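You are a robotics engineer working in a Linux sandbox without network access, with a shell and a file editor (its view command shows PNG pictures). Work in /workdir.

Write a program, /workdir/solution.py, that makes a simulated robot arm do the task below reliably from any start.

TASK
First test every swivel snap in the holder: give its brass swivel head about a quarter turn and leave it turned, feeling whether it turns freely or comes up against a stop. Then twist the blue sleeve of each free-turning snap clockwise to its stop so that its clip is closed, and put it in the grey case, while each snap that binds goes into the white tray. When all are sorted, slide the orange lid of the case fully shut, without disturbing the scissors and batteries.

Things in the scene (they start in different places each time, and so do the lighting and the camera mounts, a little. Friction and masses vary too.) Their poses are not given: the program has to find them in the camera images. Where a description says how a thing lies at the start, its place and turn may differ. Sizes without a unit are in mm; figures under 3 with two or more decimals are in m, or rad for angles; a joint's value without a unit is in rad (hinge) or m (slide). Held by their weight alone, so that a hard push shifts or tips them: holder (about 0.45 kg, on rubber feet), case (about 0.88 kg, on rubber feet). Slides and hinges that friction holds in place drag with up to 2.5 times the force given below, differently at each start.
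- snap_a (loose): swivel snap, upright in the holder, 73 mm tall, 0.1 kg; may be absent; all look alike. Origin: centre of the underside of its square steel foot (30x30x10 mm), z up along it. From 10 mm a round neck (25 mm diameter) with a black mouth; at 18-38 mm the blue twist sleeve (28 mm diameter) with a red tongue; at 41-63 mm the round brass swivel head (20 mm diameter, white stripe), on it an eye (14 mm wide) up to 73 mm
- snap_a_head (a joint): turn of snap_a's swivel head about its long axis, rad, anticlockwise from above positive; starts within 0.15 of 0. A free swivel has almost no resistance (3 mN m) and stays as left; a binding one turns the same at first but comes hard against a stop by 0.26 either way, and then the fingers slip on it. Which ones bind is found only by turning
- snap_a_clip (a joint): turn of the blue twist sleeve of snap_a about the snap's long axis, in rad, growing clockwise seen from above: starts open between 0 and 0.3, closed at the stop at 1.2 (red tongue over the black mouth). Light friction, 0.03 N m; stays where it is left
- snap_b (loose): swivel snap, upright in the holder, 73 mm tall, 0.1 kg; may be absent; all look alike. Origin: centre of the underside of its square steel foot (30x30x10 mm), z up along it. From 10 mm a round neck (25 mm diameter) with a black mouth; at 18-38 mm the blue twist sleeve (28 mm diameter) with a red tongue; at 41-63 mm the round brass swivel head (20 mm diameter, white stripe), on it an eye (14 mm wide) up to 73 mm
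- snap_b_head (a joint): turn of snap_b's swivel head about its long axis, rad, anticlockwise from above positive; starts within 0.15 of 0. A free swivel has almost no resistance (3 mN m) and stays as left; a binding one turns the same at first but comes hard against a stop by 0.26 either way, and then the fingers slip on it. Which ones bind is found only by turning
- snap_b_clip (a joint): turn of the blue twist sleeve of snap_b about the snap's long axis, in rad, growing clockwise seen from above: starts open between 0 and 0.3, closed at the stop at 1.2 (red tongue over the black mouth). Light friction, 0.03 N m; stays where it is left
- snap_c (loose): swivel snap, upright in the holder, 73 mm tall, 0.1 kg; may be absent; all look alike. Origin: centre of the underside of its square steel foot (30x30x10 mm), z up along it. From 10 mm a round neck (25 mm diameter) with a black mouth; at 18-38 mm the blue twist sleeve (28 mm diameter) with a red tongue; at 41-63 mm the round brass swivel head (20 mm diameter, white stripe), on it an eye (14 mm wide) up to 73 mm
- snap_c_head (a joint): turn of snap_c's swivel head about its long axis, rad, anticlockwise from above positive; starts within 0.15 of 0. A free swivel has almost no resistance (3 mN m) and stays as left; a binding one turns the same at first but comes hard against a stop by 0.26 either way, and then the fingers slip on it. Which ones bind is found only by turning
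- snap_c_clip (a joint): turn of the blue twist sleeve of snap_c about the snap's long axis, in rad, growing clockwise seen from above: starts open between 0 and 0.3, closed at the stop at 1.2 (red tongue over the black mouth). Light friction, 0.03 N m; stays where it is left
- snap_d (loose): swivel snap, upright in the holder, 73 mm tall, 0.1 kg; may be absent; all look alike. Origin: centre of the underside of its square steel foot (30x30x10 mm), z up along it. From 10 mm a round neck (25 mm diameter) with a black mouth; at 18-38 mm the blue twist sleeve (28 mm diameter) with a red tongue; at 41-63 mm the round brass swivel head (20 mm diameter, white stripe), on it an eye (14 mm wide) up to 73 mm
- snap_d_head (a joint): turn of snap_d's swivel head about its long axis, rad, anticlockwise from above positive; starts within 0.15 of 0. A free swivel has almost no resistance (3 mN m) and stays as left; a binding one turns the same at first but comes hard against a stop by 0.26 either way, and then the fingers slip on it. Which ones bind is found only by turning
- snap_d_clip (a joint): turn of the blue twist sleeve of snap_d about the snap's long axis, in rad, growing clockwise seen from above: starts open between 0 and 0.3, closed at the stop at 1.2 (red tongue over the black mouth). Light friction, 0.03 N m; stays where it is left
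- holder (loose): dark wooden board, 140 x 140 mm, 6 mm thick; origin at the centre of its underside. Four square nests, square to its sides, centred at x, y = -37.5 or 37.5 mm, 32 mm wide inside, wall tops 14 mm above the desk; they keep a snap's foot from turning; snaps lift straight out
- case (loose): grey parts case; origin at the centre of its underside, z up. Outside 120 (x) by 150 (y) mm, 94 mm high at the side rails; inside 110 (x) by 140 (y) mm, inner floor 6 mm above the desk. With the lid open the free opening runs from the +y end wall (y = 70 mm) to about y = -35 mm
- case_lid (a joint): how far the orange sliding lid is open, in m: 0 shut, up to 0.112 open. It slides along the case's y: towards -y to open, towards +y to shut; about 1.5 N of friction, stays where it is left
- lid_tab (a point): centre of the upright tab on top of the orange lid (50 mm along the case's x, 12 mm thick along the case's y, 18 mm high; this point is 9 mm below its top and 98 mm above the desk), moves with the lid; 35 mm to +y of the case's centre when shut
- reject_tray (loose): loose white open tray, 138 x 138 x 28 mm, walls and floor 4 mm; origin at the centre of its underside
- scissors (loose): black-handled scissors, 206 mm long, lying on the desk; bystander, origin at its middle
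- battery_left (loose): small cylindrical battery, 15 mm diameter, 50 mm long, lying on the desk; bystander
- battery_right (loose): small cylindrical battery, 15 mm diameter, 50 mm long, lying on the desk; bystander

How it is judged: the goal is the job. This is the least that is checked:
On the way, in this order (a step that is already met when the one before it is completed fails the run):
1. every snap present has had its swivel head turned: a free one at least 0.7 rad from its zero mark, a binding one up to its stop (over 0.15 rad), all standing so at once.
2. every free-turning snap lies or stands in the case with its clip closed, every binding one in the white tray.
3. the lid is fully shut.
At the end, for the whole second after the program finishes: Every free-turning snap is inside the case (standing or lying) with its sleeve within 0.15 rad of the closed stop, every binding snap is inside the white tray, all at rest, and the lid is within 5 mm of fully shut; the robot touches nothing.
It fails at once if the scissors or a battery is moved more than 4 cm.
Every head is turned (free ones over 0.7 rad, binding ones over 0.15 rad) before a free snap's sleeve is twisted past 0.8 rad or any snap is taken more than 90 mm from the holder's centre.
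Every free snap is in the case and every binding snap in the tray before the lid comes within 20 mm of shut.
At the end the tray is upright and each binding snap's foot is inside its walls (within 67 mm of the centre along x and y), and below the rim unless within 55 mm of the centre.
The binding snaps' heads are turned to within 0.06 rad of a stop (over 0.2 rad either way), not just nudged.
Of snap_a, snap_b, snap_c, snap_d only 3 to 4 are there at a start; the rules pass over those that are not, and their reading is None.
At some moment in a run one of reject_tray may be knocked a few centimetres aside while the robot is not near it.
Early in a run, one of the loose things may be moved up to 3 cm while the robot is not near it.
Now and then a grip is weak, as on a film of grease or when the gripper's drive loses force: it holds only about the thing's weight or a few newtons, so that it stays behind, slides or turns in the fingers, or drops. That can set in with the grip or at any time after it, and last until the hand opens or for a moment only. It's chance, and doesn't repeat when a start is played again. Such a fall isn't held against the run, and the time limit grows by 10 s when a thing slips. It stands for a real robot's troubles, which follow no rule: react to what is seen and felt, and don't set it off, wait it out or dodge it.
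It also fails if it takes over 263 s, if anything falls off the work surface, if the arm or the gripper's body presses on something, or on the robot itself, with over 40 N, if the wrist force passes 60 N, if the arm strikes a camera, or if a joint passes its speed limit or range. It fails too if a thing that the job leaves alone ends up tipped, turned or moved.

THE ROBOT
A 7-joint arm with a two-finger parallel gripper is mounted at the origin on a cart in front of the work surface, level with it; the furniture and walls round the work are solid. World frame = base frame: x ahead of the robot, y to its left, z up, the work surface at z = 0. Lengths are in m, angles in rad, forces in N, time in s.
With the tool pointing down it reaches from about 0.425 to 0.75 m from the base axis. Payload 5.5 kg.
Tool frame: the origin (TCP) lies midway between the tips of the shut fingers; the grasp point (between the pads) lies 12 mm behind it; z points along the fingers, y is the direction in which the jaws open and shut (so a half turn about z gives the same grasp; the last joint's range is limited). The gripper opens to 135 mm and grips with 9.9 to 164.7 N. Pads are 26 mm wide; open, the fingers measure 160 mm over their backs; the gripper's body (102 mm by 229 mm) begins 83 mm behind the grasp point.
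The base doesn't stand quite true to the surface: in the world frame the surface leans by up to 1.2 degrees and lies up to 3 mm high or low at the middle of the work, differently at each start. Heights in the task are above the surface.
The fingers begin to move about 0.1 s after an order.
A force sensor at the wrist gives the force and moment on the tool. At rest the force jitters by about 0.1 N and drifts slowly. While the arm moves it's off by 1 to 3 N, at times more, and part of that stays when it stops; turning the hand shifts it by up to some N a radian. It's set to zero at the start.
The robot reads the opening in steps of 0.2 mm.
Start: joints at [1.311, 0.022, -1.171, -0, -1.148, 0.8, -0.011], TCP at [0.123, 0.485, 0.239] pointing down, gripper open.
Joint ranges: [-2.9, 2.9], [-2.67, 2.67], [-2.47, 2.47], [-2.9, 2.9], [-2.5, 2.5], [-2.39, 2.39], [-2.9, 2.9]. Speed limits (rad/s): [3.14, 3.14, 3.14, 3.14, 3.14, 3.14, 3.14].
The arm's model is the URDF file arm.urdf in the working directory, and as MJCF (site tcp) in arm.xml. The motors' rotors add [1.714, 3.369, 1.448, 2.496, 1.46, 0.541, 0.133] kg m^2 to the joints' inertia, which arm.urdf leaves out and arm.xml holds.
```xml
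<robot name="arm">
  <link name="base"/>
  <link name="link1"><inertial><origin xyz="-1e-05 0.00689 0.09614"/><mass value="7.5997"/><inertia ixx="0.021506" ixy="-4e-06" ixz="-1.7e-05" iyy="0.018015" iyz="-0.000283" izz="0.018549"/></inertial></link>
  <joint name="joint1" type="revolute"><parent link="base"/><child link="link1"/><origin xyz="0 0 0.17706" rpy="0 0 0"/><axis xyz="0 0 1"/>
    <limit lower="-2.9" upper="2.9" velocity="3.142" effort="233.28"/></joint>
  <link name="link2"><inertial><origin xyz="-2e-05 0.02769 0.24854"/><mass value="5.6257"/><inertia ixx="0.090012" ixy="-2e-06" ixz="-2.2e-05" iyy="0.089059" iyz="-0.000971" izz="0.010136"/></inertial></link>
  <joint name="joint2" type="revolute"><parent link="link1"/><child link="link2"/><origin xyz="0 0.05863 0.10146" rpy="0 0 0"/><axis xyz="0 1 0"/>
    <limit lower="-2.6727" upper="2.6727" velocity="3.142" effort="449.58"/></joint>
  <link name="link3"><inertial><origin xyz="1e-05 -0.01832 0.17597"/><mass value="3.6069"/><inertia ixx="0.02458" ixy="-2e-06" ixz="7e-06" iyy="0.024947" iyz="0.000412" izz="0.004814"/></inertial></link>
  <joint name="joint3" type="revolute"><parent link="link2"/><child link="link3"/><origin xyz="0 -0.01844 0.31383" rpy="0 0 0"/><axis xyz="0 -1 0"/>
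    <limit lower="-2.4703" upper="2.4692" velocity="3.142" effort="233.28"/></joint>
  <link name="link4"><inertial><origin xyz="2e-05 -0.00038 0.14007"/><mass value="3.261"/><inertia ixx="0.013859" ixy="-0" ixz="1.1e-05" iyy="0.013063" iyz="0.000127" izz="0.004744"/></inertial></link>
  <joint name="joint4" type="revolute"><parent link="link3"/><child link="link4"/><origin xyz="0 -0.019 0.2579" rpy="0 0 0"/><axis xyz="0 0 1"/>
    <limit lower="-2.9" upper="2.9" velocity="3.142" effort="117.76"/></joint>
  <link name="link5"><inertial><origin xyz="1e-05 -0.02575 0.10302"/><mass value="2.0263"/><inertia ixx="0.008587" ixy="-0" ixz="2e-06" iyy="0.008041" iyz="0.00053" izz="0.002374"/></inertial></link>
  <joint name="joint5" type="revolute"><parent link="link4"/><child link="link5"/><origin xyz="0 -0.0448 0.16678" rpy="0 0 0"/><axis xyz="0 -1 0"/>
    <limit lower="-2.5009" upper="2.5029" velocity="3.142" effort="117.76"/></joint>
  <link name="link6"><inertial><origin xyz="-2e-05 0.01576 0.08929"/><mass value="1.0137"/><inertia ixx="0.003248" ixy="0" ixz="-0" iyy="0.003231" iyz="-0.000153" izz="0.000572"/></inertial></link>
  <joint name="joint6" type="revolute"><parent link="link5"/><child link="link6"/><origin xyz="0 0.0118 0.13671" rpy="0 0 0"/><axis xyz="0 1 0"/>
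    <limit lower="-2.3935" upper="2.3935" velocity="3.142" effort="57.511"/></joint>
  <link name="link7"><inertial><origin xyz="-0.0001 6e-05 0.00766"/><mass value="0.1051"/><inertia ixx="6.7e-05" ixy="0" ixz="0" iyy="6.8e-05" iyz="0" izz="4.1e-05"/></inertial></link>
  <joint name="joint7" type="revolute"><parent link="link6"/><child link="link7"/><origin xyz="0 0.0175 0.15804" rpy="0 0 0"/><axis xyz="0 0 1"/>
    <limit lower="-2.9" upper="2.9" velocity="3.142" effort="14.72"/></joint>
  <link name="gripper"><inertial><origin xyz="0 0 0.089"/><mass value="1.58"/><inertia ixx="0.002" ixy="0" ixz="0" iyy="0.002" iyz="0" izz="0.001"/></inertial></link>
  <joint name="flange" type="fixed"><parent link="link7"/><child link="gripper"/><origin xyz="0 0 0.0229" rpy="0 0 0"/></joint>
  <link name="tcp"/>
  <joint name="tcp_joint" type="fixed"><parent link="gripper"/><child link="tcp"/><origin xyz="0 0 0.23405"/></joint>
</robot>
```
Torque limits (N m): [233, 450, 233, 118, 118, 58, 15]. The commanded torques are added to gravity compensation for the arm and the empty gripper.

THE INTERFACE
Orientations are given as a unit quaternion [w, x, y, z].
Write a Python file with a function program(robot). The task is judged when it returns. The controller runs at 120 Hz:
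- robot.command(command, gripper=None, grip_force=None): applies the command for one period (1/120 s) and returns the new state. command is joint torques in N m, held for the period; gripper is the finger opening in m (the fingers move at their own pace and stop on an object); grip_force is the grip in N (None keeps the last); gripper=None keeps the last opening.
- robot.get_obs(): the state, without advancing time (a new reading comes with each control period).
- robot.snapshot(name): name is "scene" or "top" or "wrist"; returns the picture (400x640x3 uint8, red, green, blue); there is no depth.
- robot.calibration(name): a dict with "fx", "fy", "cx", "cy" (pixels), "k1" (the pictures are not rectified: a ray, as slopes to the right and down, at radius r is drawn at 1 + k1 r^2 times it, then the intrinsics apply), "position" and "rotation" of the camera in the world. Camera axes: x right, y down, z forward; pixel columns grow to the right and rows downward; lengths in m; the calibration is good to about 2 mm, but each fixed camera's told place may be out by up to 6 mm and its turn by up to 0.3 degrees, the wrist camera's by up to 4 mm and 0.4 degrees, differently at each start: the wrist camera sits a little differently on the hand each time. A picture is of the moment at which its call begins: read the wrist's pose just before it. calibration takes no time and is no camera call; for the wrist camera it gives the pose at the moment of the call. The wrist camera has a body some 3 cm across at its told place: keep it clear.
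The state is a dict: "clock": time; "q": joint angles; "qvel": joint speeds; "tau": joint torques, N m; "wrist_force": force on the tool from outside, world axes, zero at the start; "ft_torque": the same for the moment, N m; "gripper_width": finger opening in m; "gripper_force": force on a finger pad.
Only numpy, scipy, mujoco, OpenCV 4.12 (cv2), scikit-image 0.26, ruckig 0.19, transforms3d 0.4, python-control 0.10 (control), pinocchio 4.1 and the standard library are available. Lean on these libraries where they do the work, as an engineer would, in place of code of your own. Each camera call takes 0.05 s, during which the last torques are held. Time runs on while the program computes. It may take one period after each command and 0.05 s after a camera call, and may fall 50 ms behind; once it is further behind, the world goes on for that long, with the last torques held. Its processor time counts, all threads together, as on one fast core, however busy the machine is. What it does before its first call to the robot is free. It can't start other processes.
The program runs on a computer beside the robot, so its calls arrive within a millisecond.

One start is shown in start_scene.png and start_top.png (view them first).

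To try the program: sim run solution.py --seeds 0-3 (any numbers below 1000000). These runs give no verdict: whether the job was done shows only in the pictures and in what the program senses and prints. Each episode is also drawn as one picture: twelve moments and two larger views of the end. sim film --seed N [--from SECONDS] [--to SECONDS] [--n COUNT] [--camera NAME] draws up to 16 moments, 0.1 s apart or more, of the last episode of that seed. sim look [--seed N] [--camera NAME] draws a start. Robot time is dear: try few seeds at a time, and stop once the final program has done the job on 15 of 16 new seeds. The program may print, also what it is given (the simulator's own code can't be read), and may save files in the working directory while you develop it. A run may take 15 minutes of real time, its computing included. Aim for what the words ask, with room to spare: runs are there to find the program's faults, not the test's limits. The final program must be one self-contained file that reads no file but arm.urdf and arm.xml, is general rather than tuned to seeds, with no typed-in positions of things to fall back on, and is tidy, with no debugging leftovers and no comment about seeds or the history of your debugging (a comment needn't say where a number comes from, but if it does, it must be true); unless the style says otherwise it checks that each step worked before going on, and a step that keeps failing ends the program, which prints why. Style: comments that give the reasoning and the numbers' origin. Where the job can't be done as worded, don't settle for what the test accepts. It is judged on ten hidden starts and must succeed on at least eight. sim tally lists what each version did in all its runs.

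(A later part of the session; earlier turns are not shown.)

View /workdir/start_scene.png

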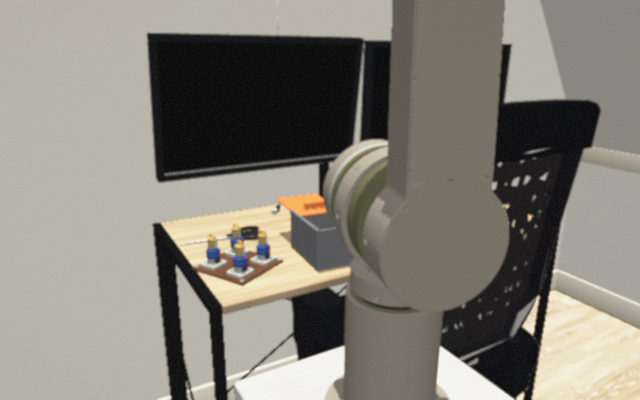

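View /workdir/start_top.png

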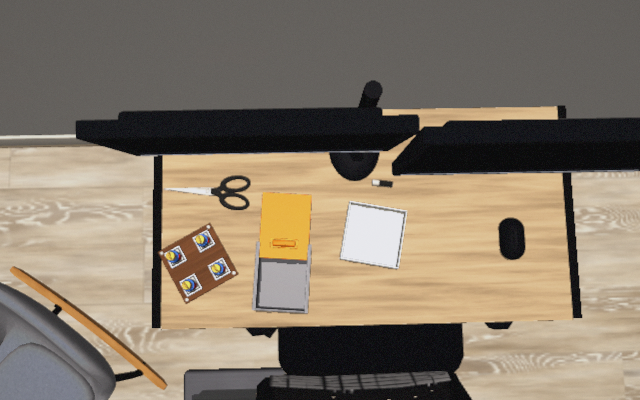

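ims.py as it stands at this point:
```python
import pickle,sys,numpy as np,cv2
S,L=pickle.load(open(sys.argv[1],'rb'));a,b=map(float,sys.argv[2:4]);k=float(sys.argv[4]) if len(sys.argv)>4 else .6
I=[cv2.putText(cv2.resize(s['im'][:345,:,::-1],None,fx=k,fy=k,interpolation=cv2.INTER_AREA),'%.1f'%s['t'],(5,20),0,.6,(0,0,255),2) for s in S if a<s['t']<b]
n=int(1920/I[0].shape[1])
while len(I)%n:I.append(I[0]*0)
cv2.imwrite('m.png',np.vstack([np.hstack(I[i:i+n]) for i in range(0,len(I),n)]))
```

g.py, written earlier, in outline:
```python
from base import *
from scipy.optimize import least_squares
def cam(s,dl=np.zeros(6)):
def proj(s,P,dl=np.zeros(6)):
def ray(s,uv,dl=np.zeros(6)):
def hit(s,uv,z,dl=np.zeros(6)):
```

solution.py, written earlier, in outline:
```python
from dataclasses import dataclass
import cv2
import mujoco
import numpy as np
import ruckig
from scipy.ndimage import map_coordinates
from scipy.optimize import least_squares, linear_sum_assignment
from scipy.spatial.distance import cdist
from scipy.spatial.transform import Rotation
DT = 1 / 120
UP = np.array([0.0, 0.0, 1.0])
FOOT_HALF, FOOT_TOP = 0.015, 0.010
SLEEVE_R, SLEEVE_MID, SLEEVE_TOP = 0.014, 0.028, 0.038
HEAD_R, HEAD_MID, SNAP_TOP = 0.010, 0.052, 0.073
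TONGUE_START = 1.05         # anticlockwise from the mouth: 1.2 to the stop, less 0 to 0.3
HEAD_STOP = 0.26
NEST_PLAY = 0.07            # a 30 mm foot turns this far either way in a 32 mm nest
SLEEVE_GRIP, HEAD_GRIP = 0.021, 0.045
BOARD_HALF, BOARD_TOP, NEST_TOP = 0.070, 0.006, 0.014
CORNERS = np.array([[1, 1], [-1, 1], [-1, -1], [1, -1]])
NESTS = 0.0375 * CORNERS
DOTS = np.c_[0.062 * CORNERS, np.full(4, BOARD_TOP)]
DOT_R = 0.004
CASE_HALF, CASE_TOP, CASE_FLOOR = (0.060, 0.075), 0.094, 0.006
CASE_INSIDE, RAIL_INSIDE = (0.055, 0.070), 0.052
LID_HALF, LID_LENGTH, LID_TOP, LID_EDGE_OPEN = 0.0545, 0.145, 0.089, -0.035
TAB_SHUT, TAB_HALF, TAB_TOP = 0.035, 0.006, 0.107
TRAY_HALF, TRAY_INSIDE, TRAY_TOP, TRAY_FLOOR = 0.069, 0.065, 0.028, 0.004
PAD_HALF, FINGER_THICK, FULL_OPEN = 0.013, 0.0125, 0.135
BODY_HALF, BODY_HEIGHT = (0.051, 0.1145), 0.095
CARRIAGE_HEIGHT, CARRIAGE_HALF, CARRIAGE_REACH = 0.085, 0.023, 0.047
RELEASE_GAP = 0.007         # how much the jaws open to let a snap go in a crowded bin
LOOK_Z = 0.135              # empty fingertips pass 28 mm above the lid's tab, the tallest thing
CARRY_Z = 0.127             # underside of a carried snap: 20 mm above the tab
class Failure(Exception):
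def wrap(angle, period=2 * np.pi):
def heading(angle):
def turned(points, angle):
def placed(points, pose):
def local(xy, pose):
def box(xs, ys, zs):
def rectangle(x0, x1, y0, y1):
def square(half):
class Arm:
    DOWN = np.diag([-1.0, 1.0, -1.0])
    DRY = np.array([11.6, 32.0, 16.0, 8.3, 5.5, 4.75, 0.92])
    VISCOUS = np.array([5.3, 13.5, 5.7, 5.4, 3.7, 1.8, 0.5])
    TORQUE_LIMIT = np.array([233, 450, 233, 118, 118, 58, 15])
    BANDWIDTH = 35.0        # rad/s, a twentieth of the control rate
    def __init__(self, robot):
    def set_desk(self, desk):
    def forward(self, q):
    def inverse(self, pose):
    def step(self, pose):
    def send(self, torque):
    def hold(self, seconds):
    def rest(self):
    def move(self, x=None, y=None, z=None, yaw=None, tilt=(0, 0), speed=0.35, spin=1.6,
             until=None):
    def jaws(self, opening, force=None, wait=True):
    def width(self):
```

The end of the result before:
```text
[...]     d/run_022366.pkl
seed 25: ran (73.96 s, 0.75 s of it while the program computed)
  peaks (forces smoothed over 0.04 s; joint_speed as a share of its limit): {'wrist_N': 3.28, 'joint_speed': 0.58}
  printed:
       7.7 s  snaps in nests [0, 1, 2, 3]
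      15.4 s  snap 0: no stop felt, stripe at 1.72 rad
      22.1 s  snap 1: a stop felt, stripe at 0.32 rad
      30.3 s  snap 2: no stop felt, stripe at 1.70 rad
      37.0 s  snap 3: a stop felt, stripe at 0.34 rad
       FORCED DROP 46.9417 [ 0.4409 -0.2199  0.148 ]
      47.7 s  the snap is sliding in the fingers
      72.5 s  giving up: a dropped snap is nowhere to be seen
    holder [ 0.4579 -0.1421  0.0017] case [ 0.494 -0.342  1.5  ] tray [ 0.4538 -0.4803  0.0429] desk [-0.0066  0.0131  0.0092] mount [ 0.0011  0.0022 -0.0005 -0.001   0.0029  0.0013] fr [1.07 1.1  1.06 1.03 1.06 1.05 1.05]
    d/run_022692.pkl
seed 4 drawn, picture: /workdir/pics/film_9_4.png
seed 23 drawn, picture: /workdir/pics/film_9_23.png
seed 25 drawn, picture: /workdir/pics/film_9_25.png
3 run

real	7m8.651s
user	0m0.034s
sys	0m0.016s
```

```bash
cd /workdir; python3 ims.py d/run_512941.pkl 36 200 .75; cp m.png a.png; python3 ims.py d/run_022366.pkl 41 92 .5; cp m.png b.png;python3 ims.py d/run_022692.pkl 46 200 .5; python3 -c "
import cv2,numpy as np
cv2.imwrite('m.png',np.vstack([cv2.imread(f) for f in ('a.png','b.png','m.png')]))"; sim film --seed 25 --from 46.8 --to 48.3 --n 12 --camera wrist
```

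View /workdir/m.png

View /workdir/pics/part_25_0.png

```text
picture: /workdir/pics/part_1_25.png
```

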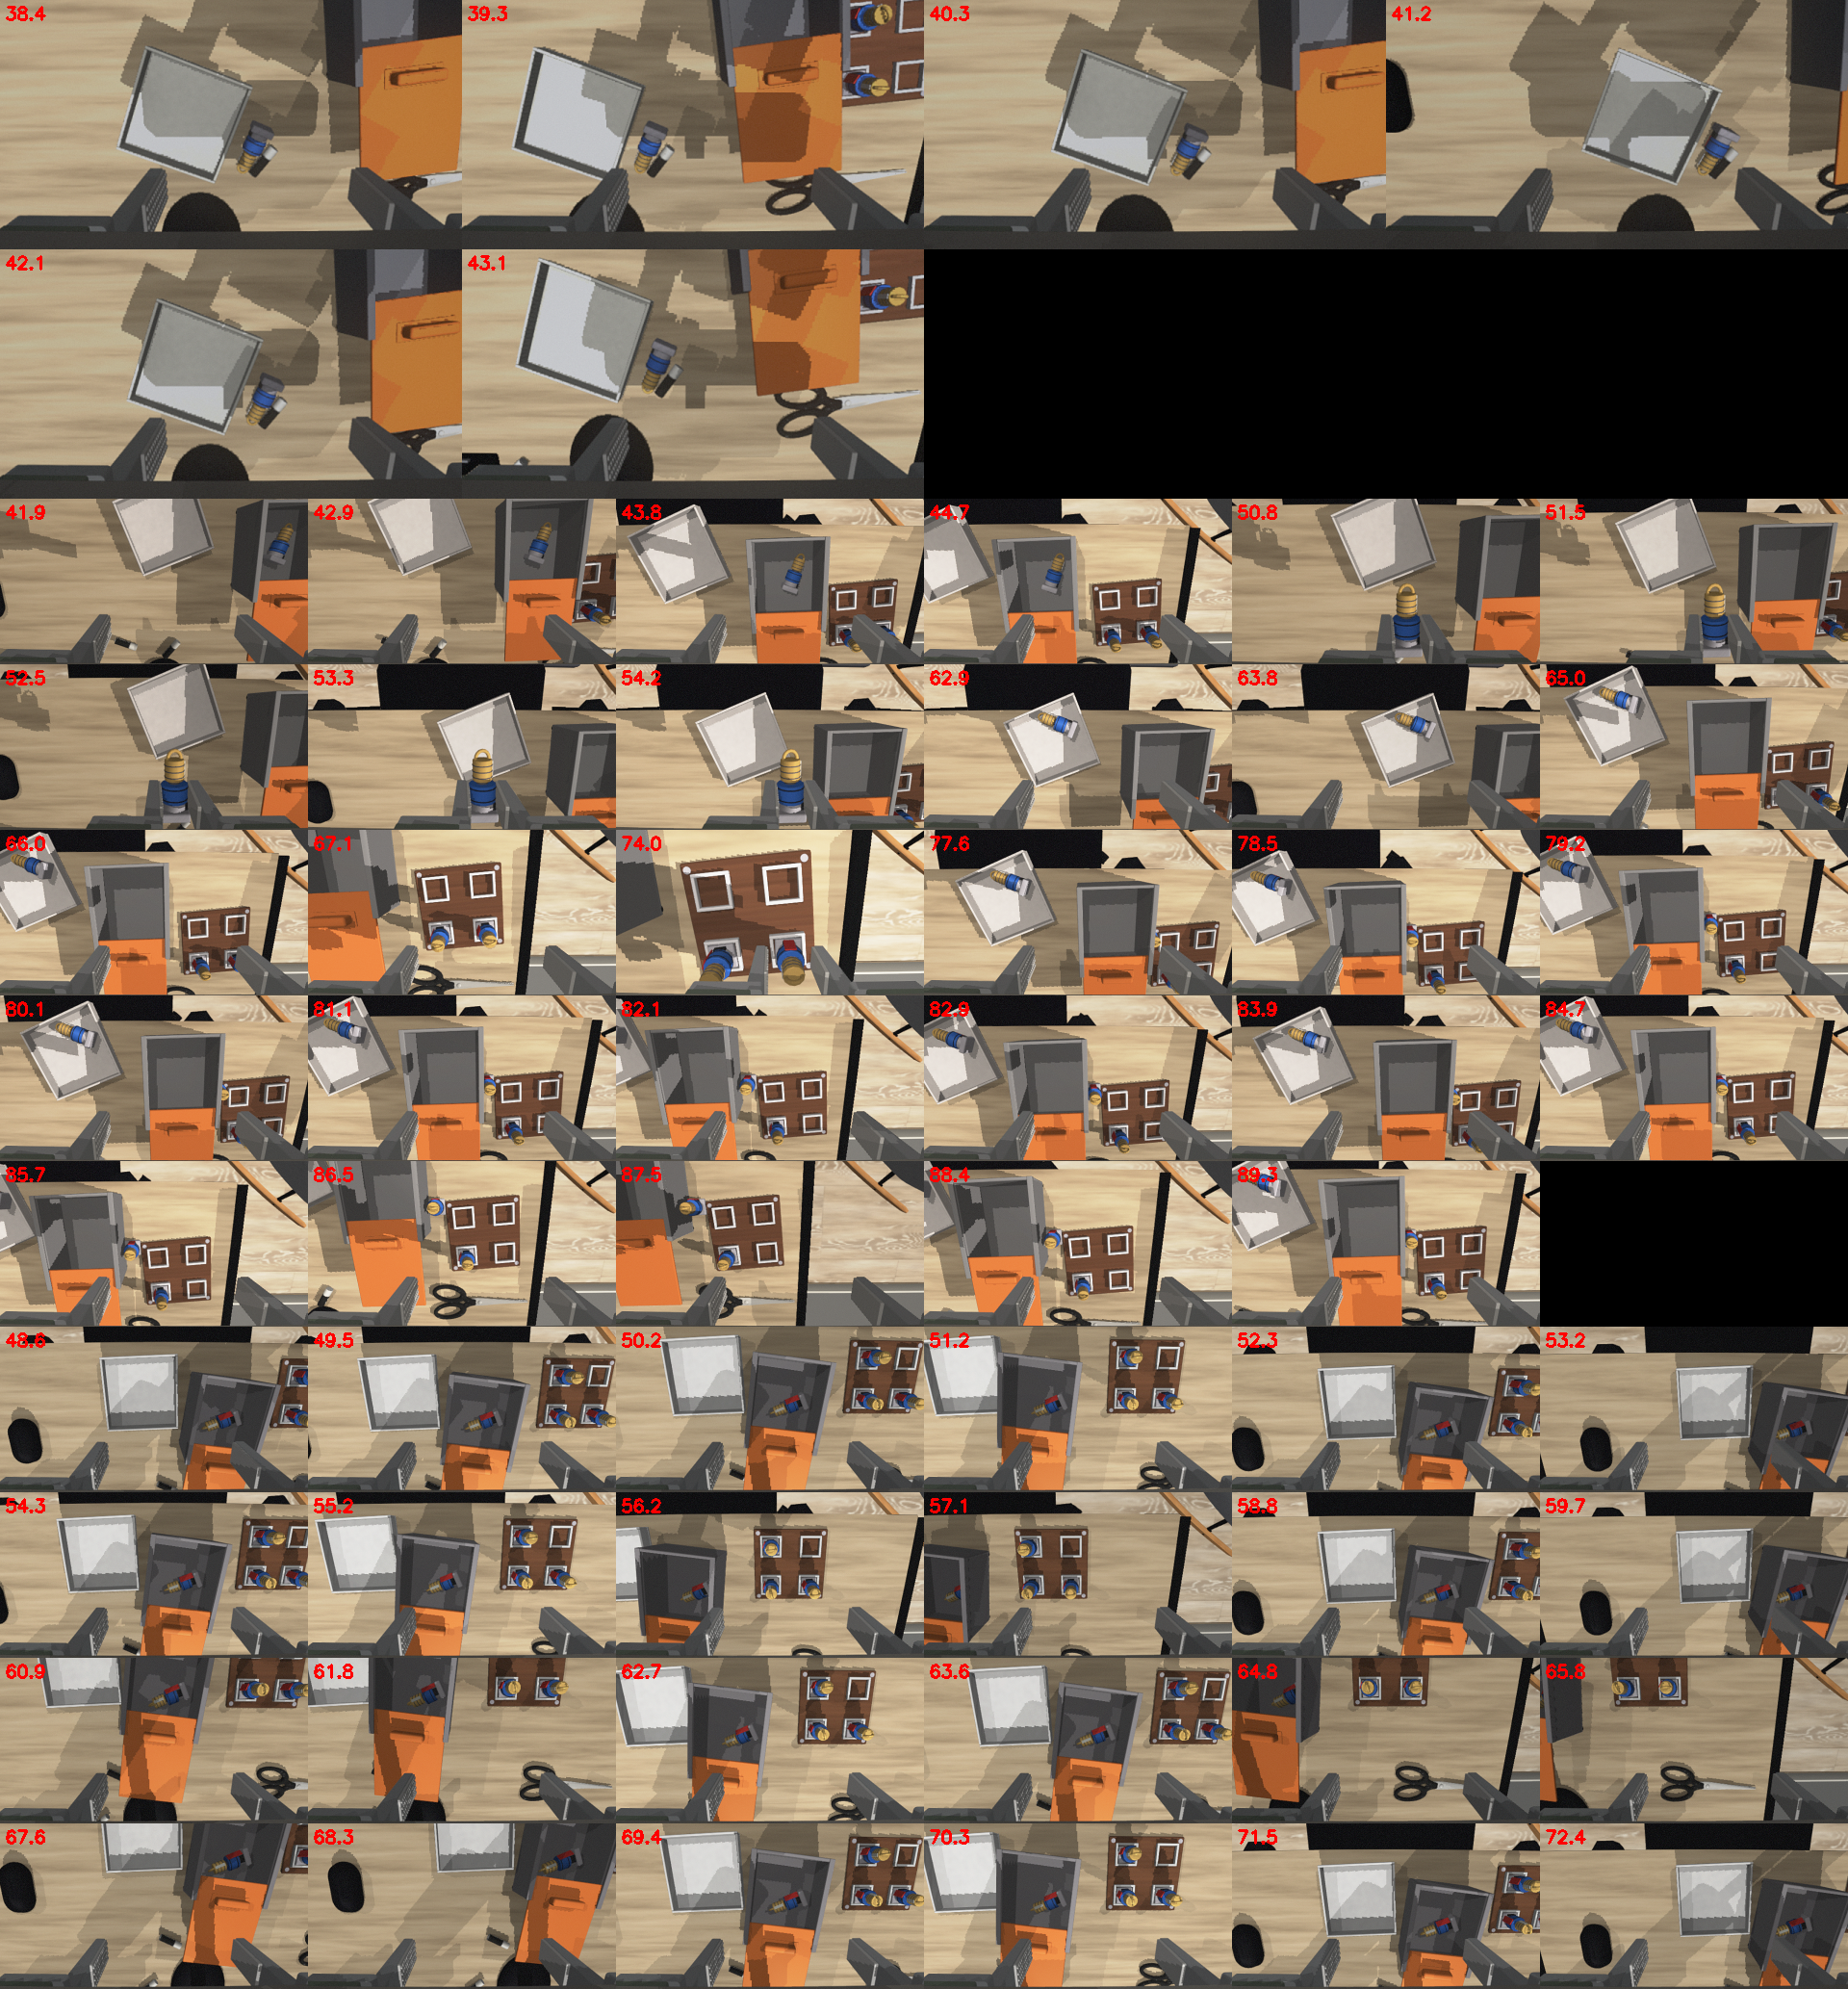

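```text
The path /workdir/pics/part_25_0.png does not exist. Please provide a valid path.
```

```bash
cd /workdir; cat > lv.py <<'E'
from solution import *
import pickle
np.set_printoptions(precision=4,suppress=True,linewidth=200)
def load(n):
    S,L=pickle.load(open(f'd/run_{n}.pkl','rb'));return S
def view(s):
    v=View(s['im'],s['c'],s['T'] if s['n']=='wrist' else None,s['w']);v.correct(s['desk'],s['mount']);return v
def at(S,t): return min(S,key=lambda s:abs(s['t']-t))
def vis(v): return np.uint8(np.dstack([v.colour('blue')+.4*v.colour('grey'),v.colour('brass')+.4*v.colour('grey')+.4*v.colour('orange'),v.colour('red')+.4*v.colour('grey')+.5*v.colour('brown')+v.colour('orange')]).clip(0,1)*200+55*(1-v.seen[...,None]))
E
python3 - <<'E'
from lv import *
S=load('022692');s=at(S,54.3);v=view(s)
c=lambda i:cv2.resize(i[140:230,320:440],None,fx=5,fy=5,interpolation=cv2.INTER_NEAREST)
f=lambda x:cv2.applyColorMap(np.uint8(np.clip(x*200+128,0,255)),cv2.COLORMAP_TURBO)
cv2.imwrite('m.png',np.vstack([np.hstack([c(cv2.convertScaleAbs(s['im'][...,::-1],alpha=2)),c(vis(v))]),np.hstack([c(f(v.rg)),c(f(v.gb))])]))
print(s['im'][186:194:2,345:385:3].reshape(4,-1));print(v.rg[190,340:400:2].round(2),v.gb[190,340:400:2].round(2))
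E
```

View /workdir/m.png

```text
[[ 82  80  82  83  81  80  82  82  85  79  78  79  70  66  68  91  76  43  93  79  53 111  92  54  95  78  44  29  35  40  94  46  73  68  53  80  28  58 112  37  71 130]
 [ 86  84  83  77  75  76  61  59  58  83  76  51  81  67  39 113  93  52 116  94  55 102  85  54 132 108  66  39  39  39  35  57 105  33  47  75  37  66 118  39  65 121]
 [ 84  81  84  80  66  45  80  68  45 111  92  56 111  94  56 112  93  54 127 105  60  80  70  45 133 109  62  35  36  35  28  48  89  34  45  70  43  71 126  34  67 123]
 [ 62  62  64 110  91  53 113  95  60 119  98  56 121 100  55 100  82  52 135 111  68 109 108 101 144 137 121  80  67  45  33  41  57  27  54  91  38  67 123  35  65 118]]
[-0.1  -0.09 -0.08 -0.08  0.02  0.05  0.02  0.07  0.06  0.05  0.06  0.07  0.06  0.02  0.05  0.08 -0.07 -0.33 -0.6  -0.46 -0.55 -0.65 -0.69 -0.67 -0.66 -0.7  -0.51 -0.53 -0.68 -0.31] [-0.21 -0.22 -0.22 -0.21  0.07  0.17  0.14  0.28  0.32  0.15  0.26  0.33  0.29  0.16  0.22  0.27 -0.1  -0.56 -0.75 -0.65 -0.73 -0.77 -0.77 -0.76 -0.79 -0.78 -0.71 -0.74 -0.78 -0.58]
```

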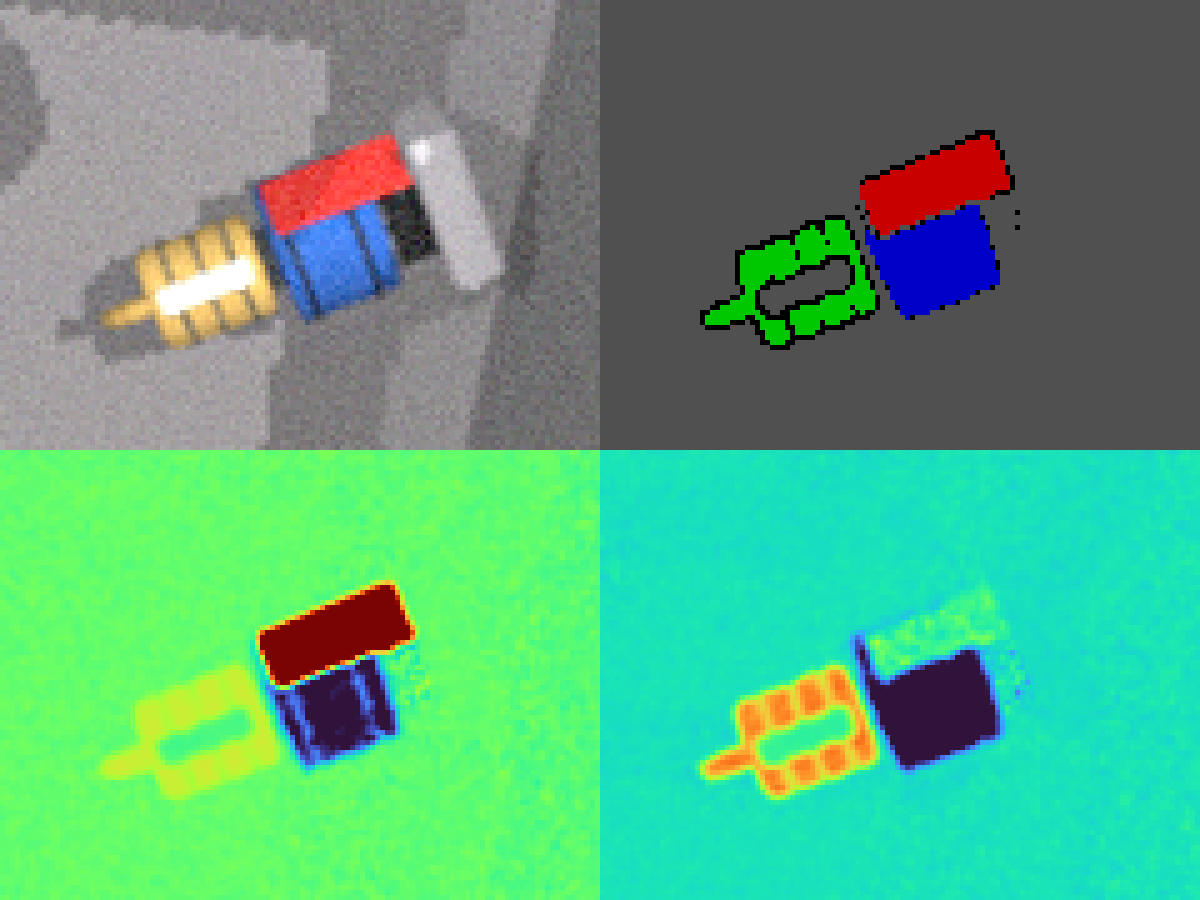

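```bash
cd /workdir; python3 - <<'E'
from g import *
P,dl=pickle.load(open('d/ba.pkl','rb'))
def cross(i,uv,a,b):
    p,r1=ray(S[0],a);_,r2=ray(S[0],b);n=np.cross(r1,r2);q,r=ray(S[i],uv,dl);return q+r*((p-q)@n)/(r@n)
k=640/627
for uv in [(1310,1292),(1450,1388),(1575,1480)]:
    print('chair',cross(12,((uv[0]-1255)*k,(uv[1]-1176)*k),(290,369),(455,370)))
f=lambda u,v:((u+.5)/2.5-.5,(v%1000+.5)/2.5-.5)
for uv in [(800,1813),(1200,1722),(1590,1628)]: print('mon',cross(13,f(*uv),(160,146),(400,148)))
from lv import *
I=[]
for n in ('736180','779847','512941','022366','022692'):
    s=load(n)[0];v=View(s['im'],s['c']);v.correct(load(n)[-1]['desk'],np.zeros(6));im=cv2.resize(s['im'][...,::-1],None,fx=1.5,fy=1.5)
    for a,b in (((.748,.115,.14),(.748,-.43,.14)),((.70,.115,.48),(.70,-.43,.48)),((.69,-.43,.14),(.69,-.9,.14)),((.37,.12,0),(.37,-.88,0))):
        p=np.int32(v.project(np.array([a,b]))*1.5);cv2.line(im,tuple(p[0]),tuple(p[1]),(0,0,255),1)
    I.append(im[130:])
cv2.imwrite('m.png',np.vstack([np.hstack(I[1:3]),np.hstack(I[3:5])]))
E
```

View /workdir/m.png

```text
chair [ 0.2505 -0.162  -0.015 ]
chair [ 0.24   -0.3754 -0.0773]
chair [ 0.2332 -0.6418 -0.116 ]
mon [ 0.7493 -0.2785  0.1287]
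mon [ 0.7484 -0.0764  0.1403]
mon [0.7477 0.1086 0.15  ]
```

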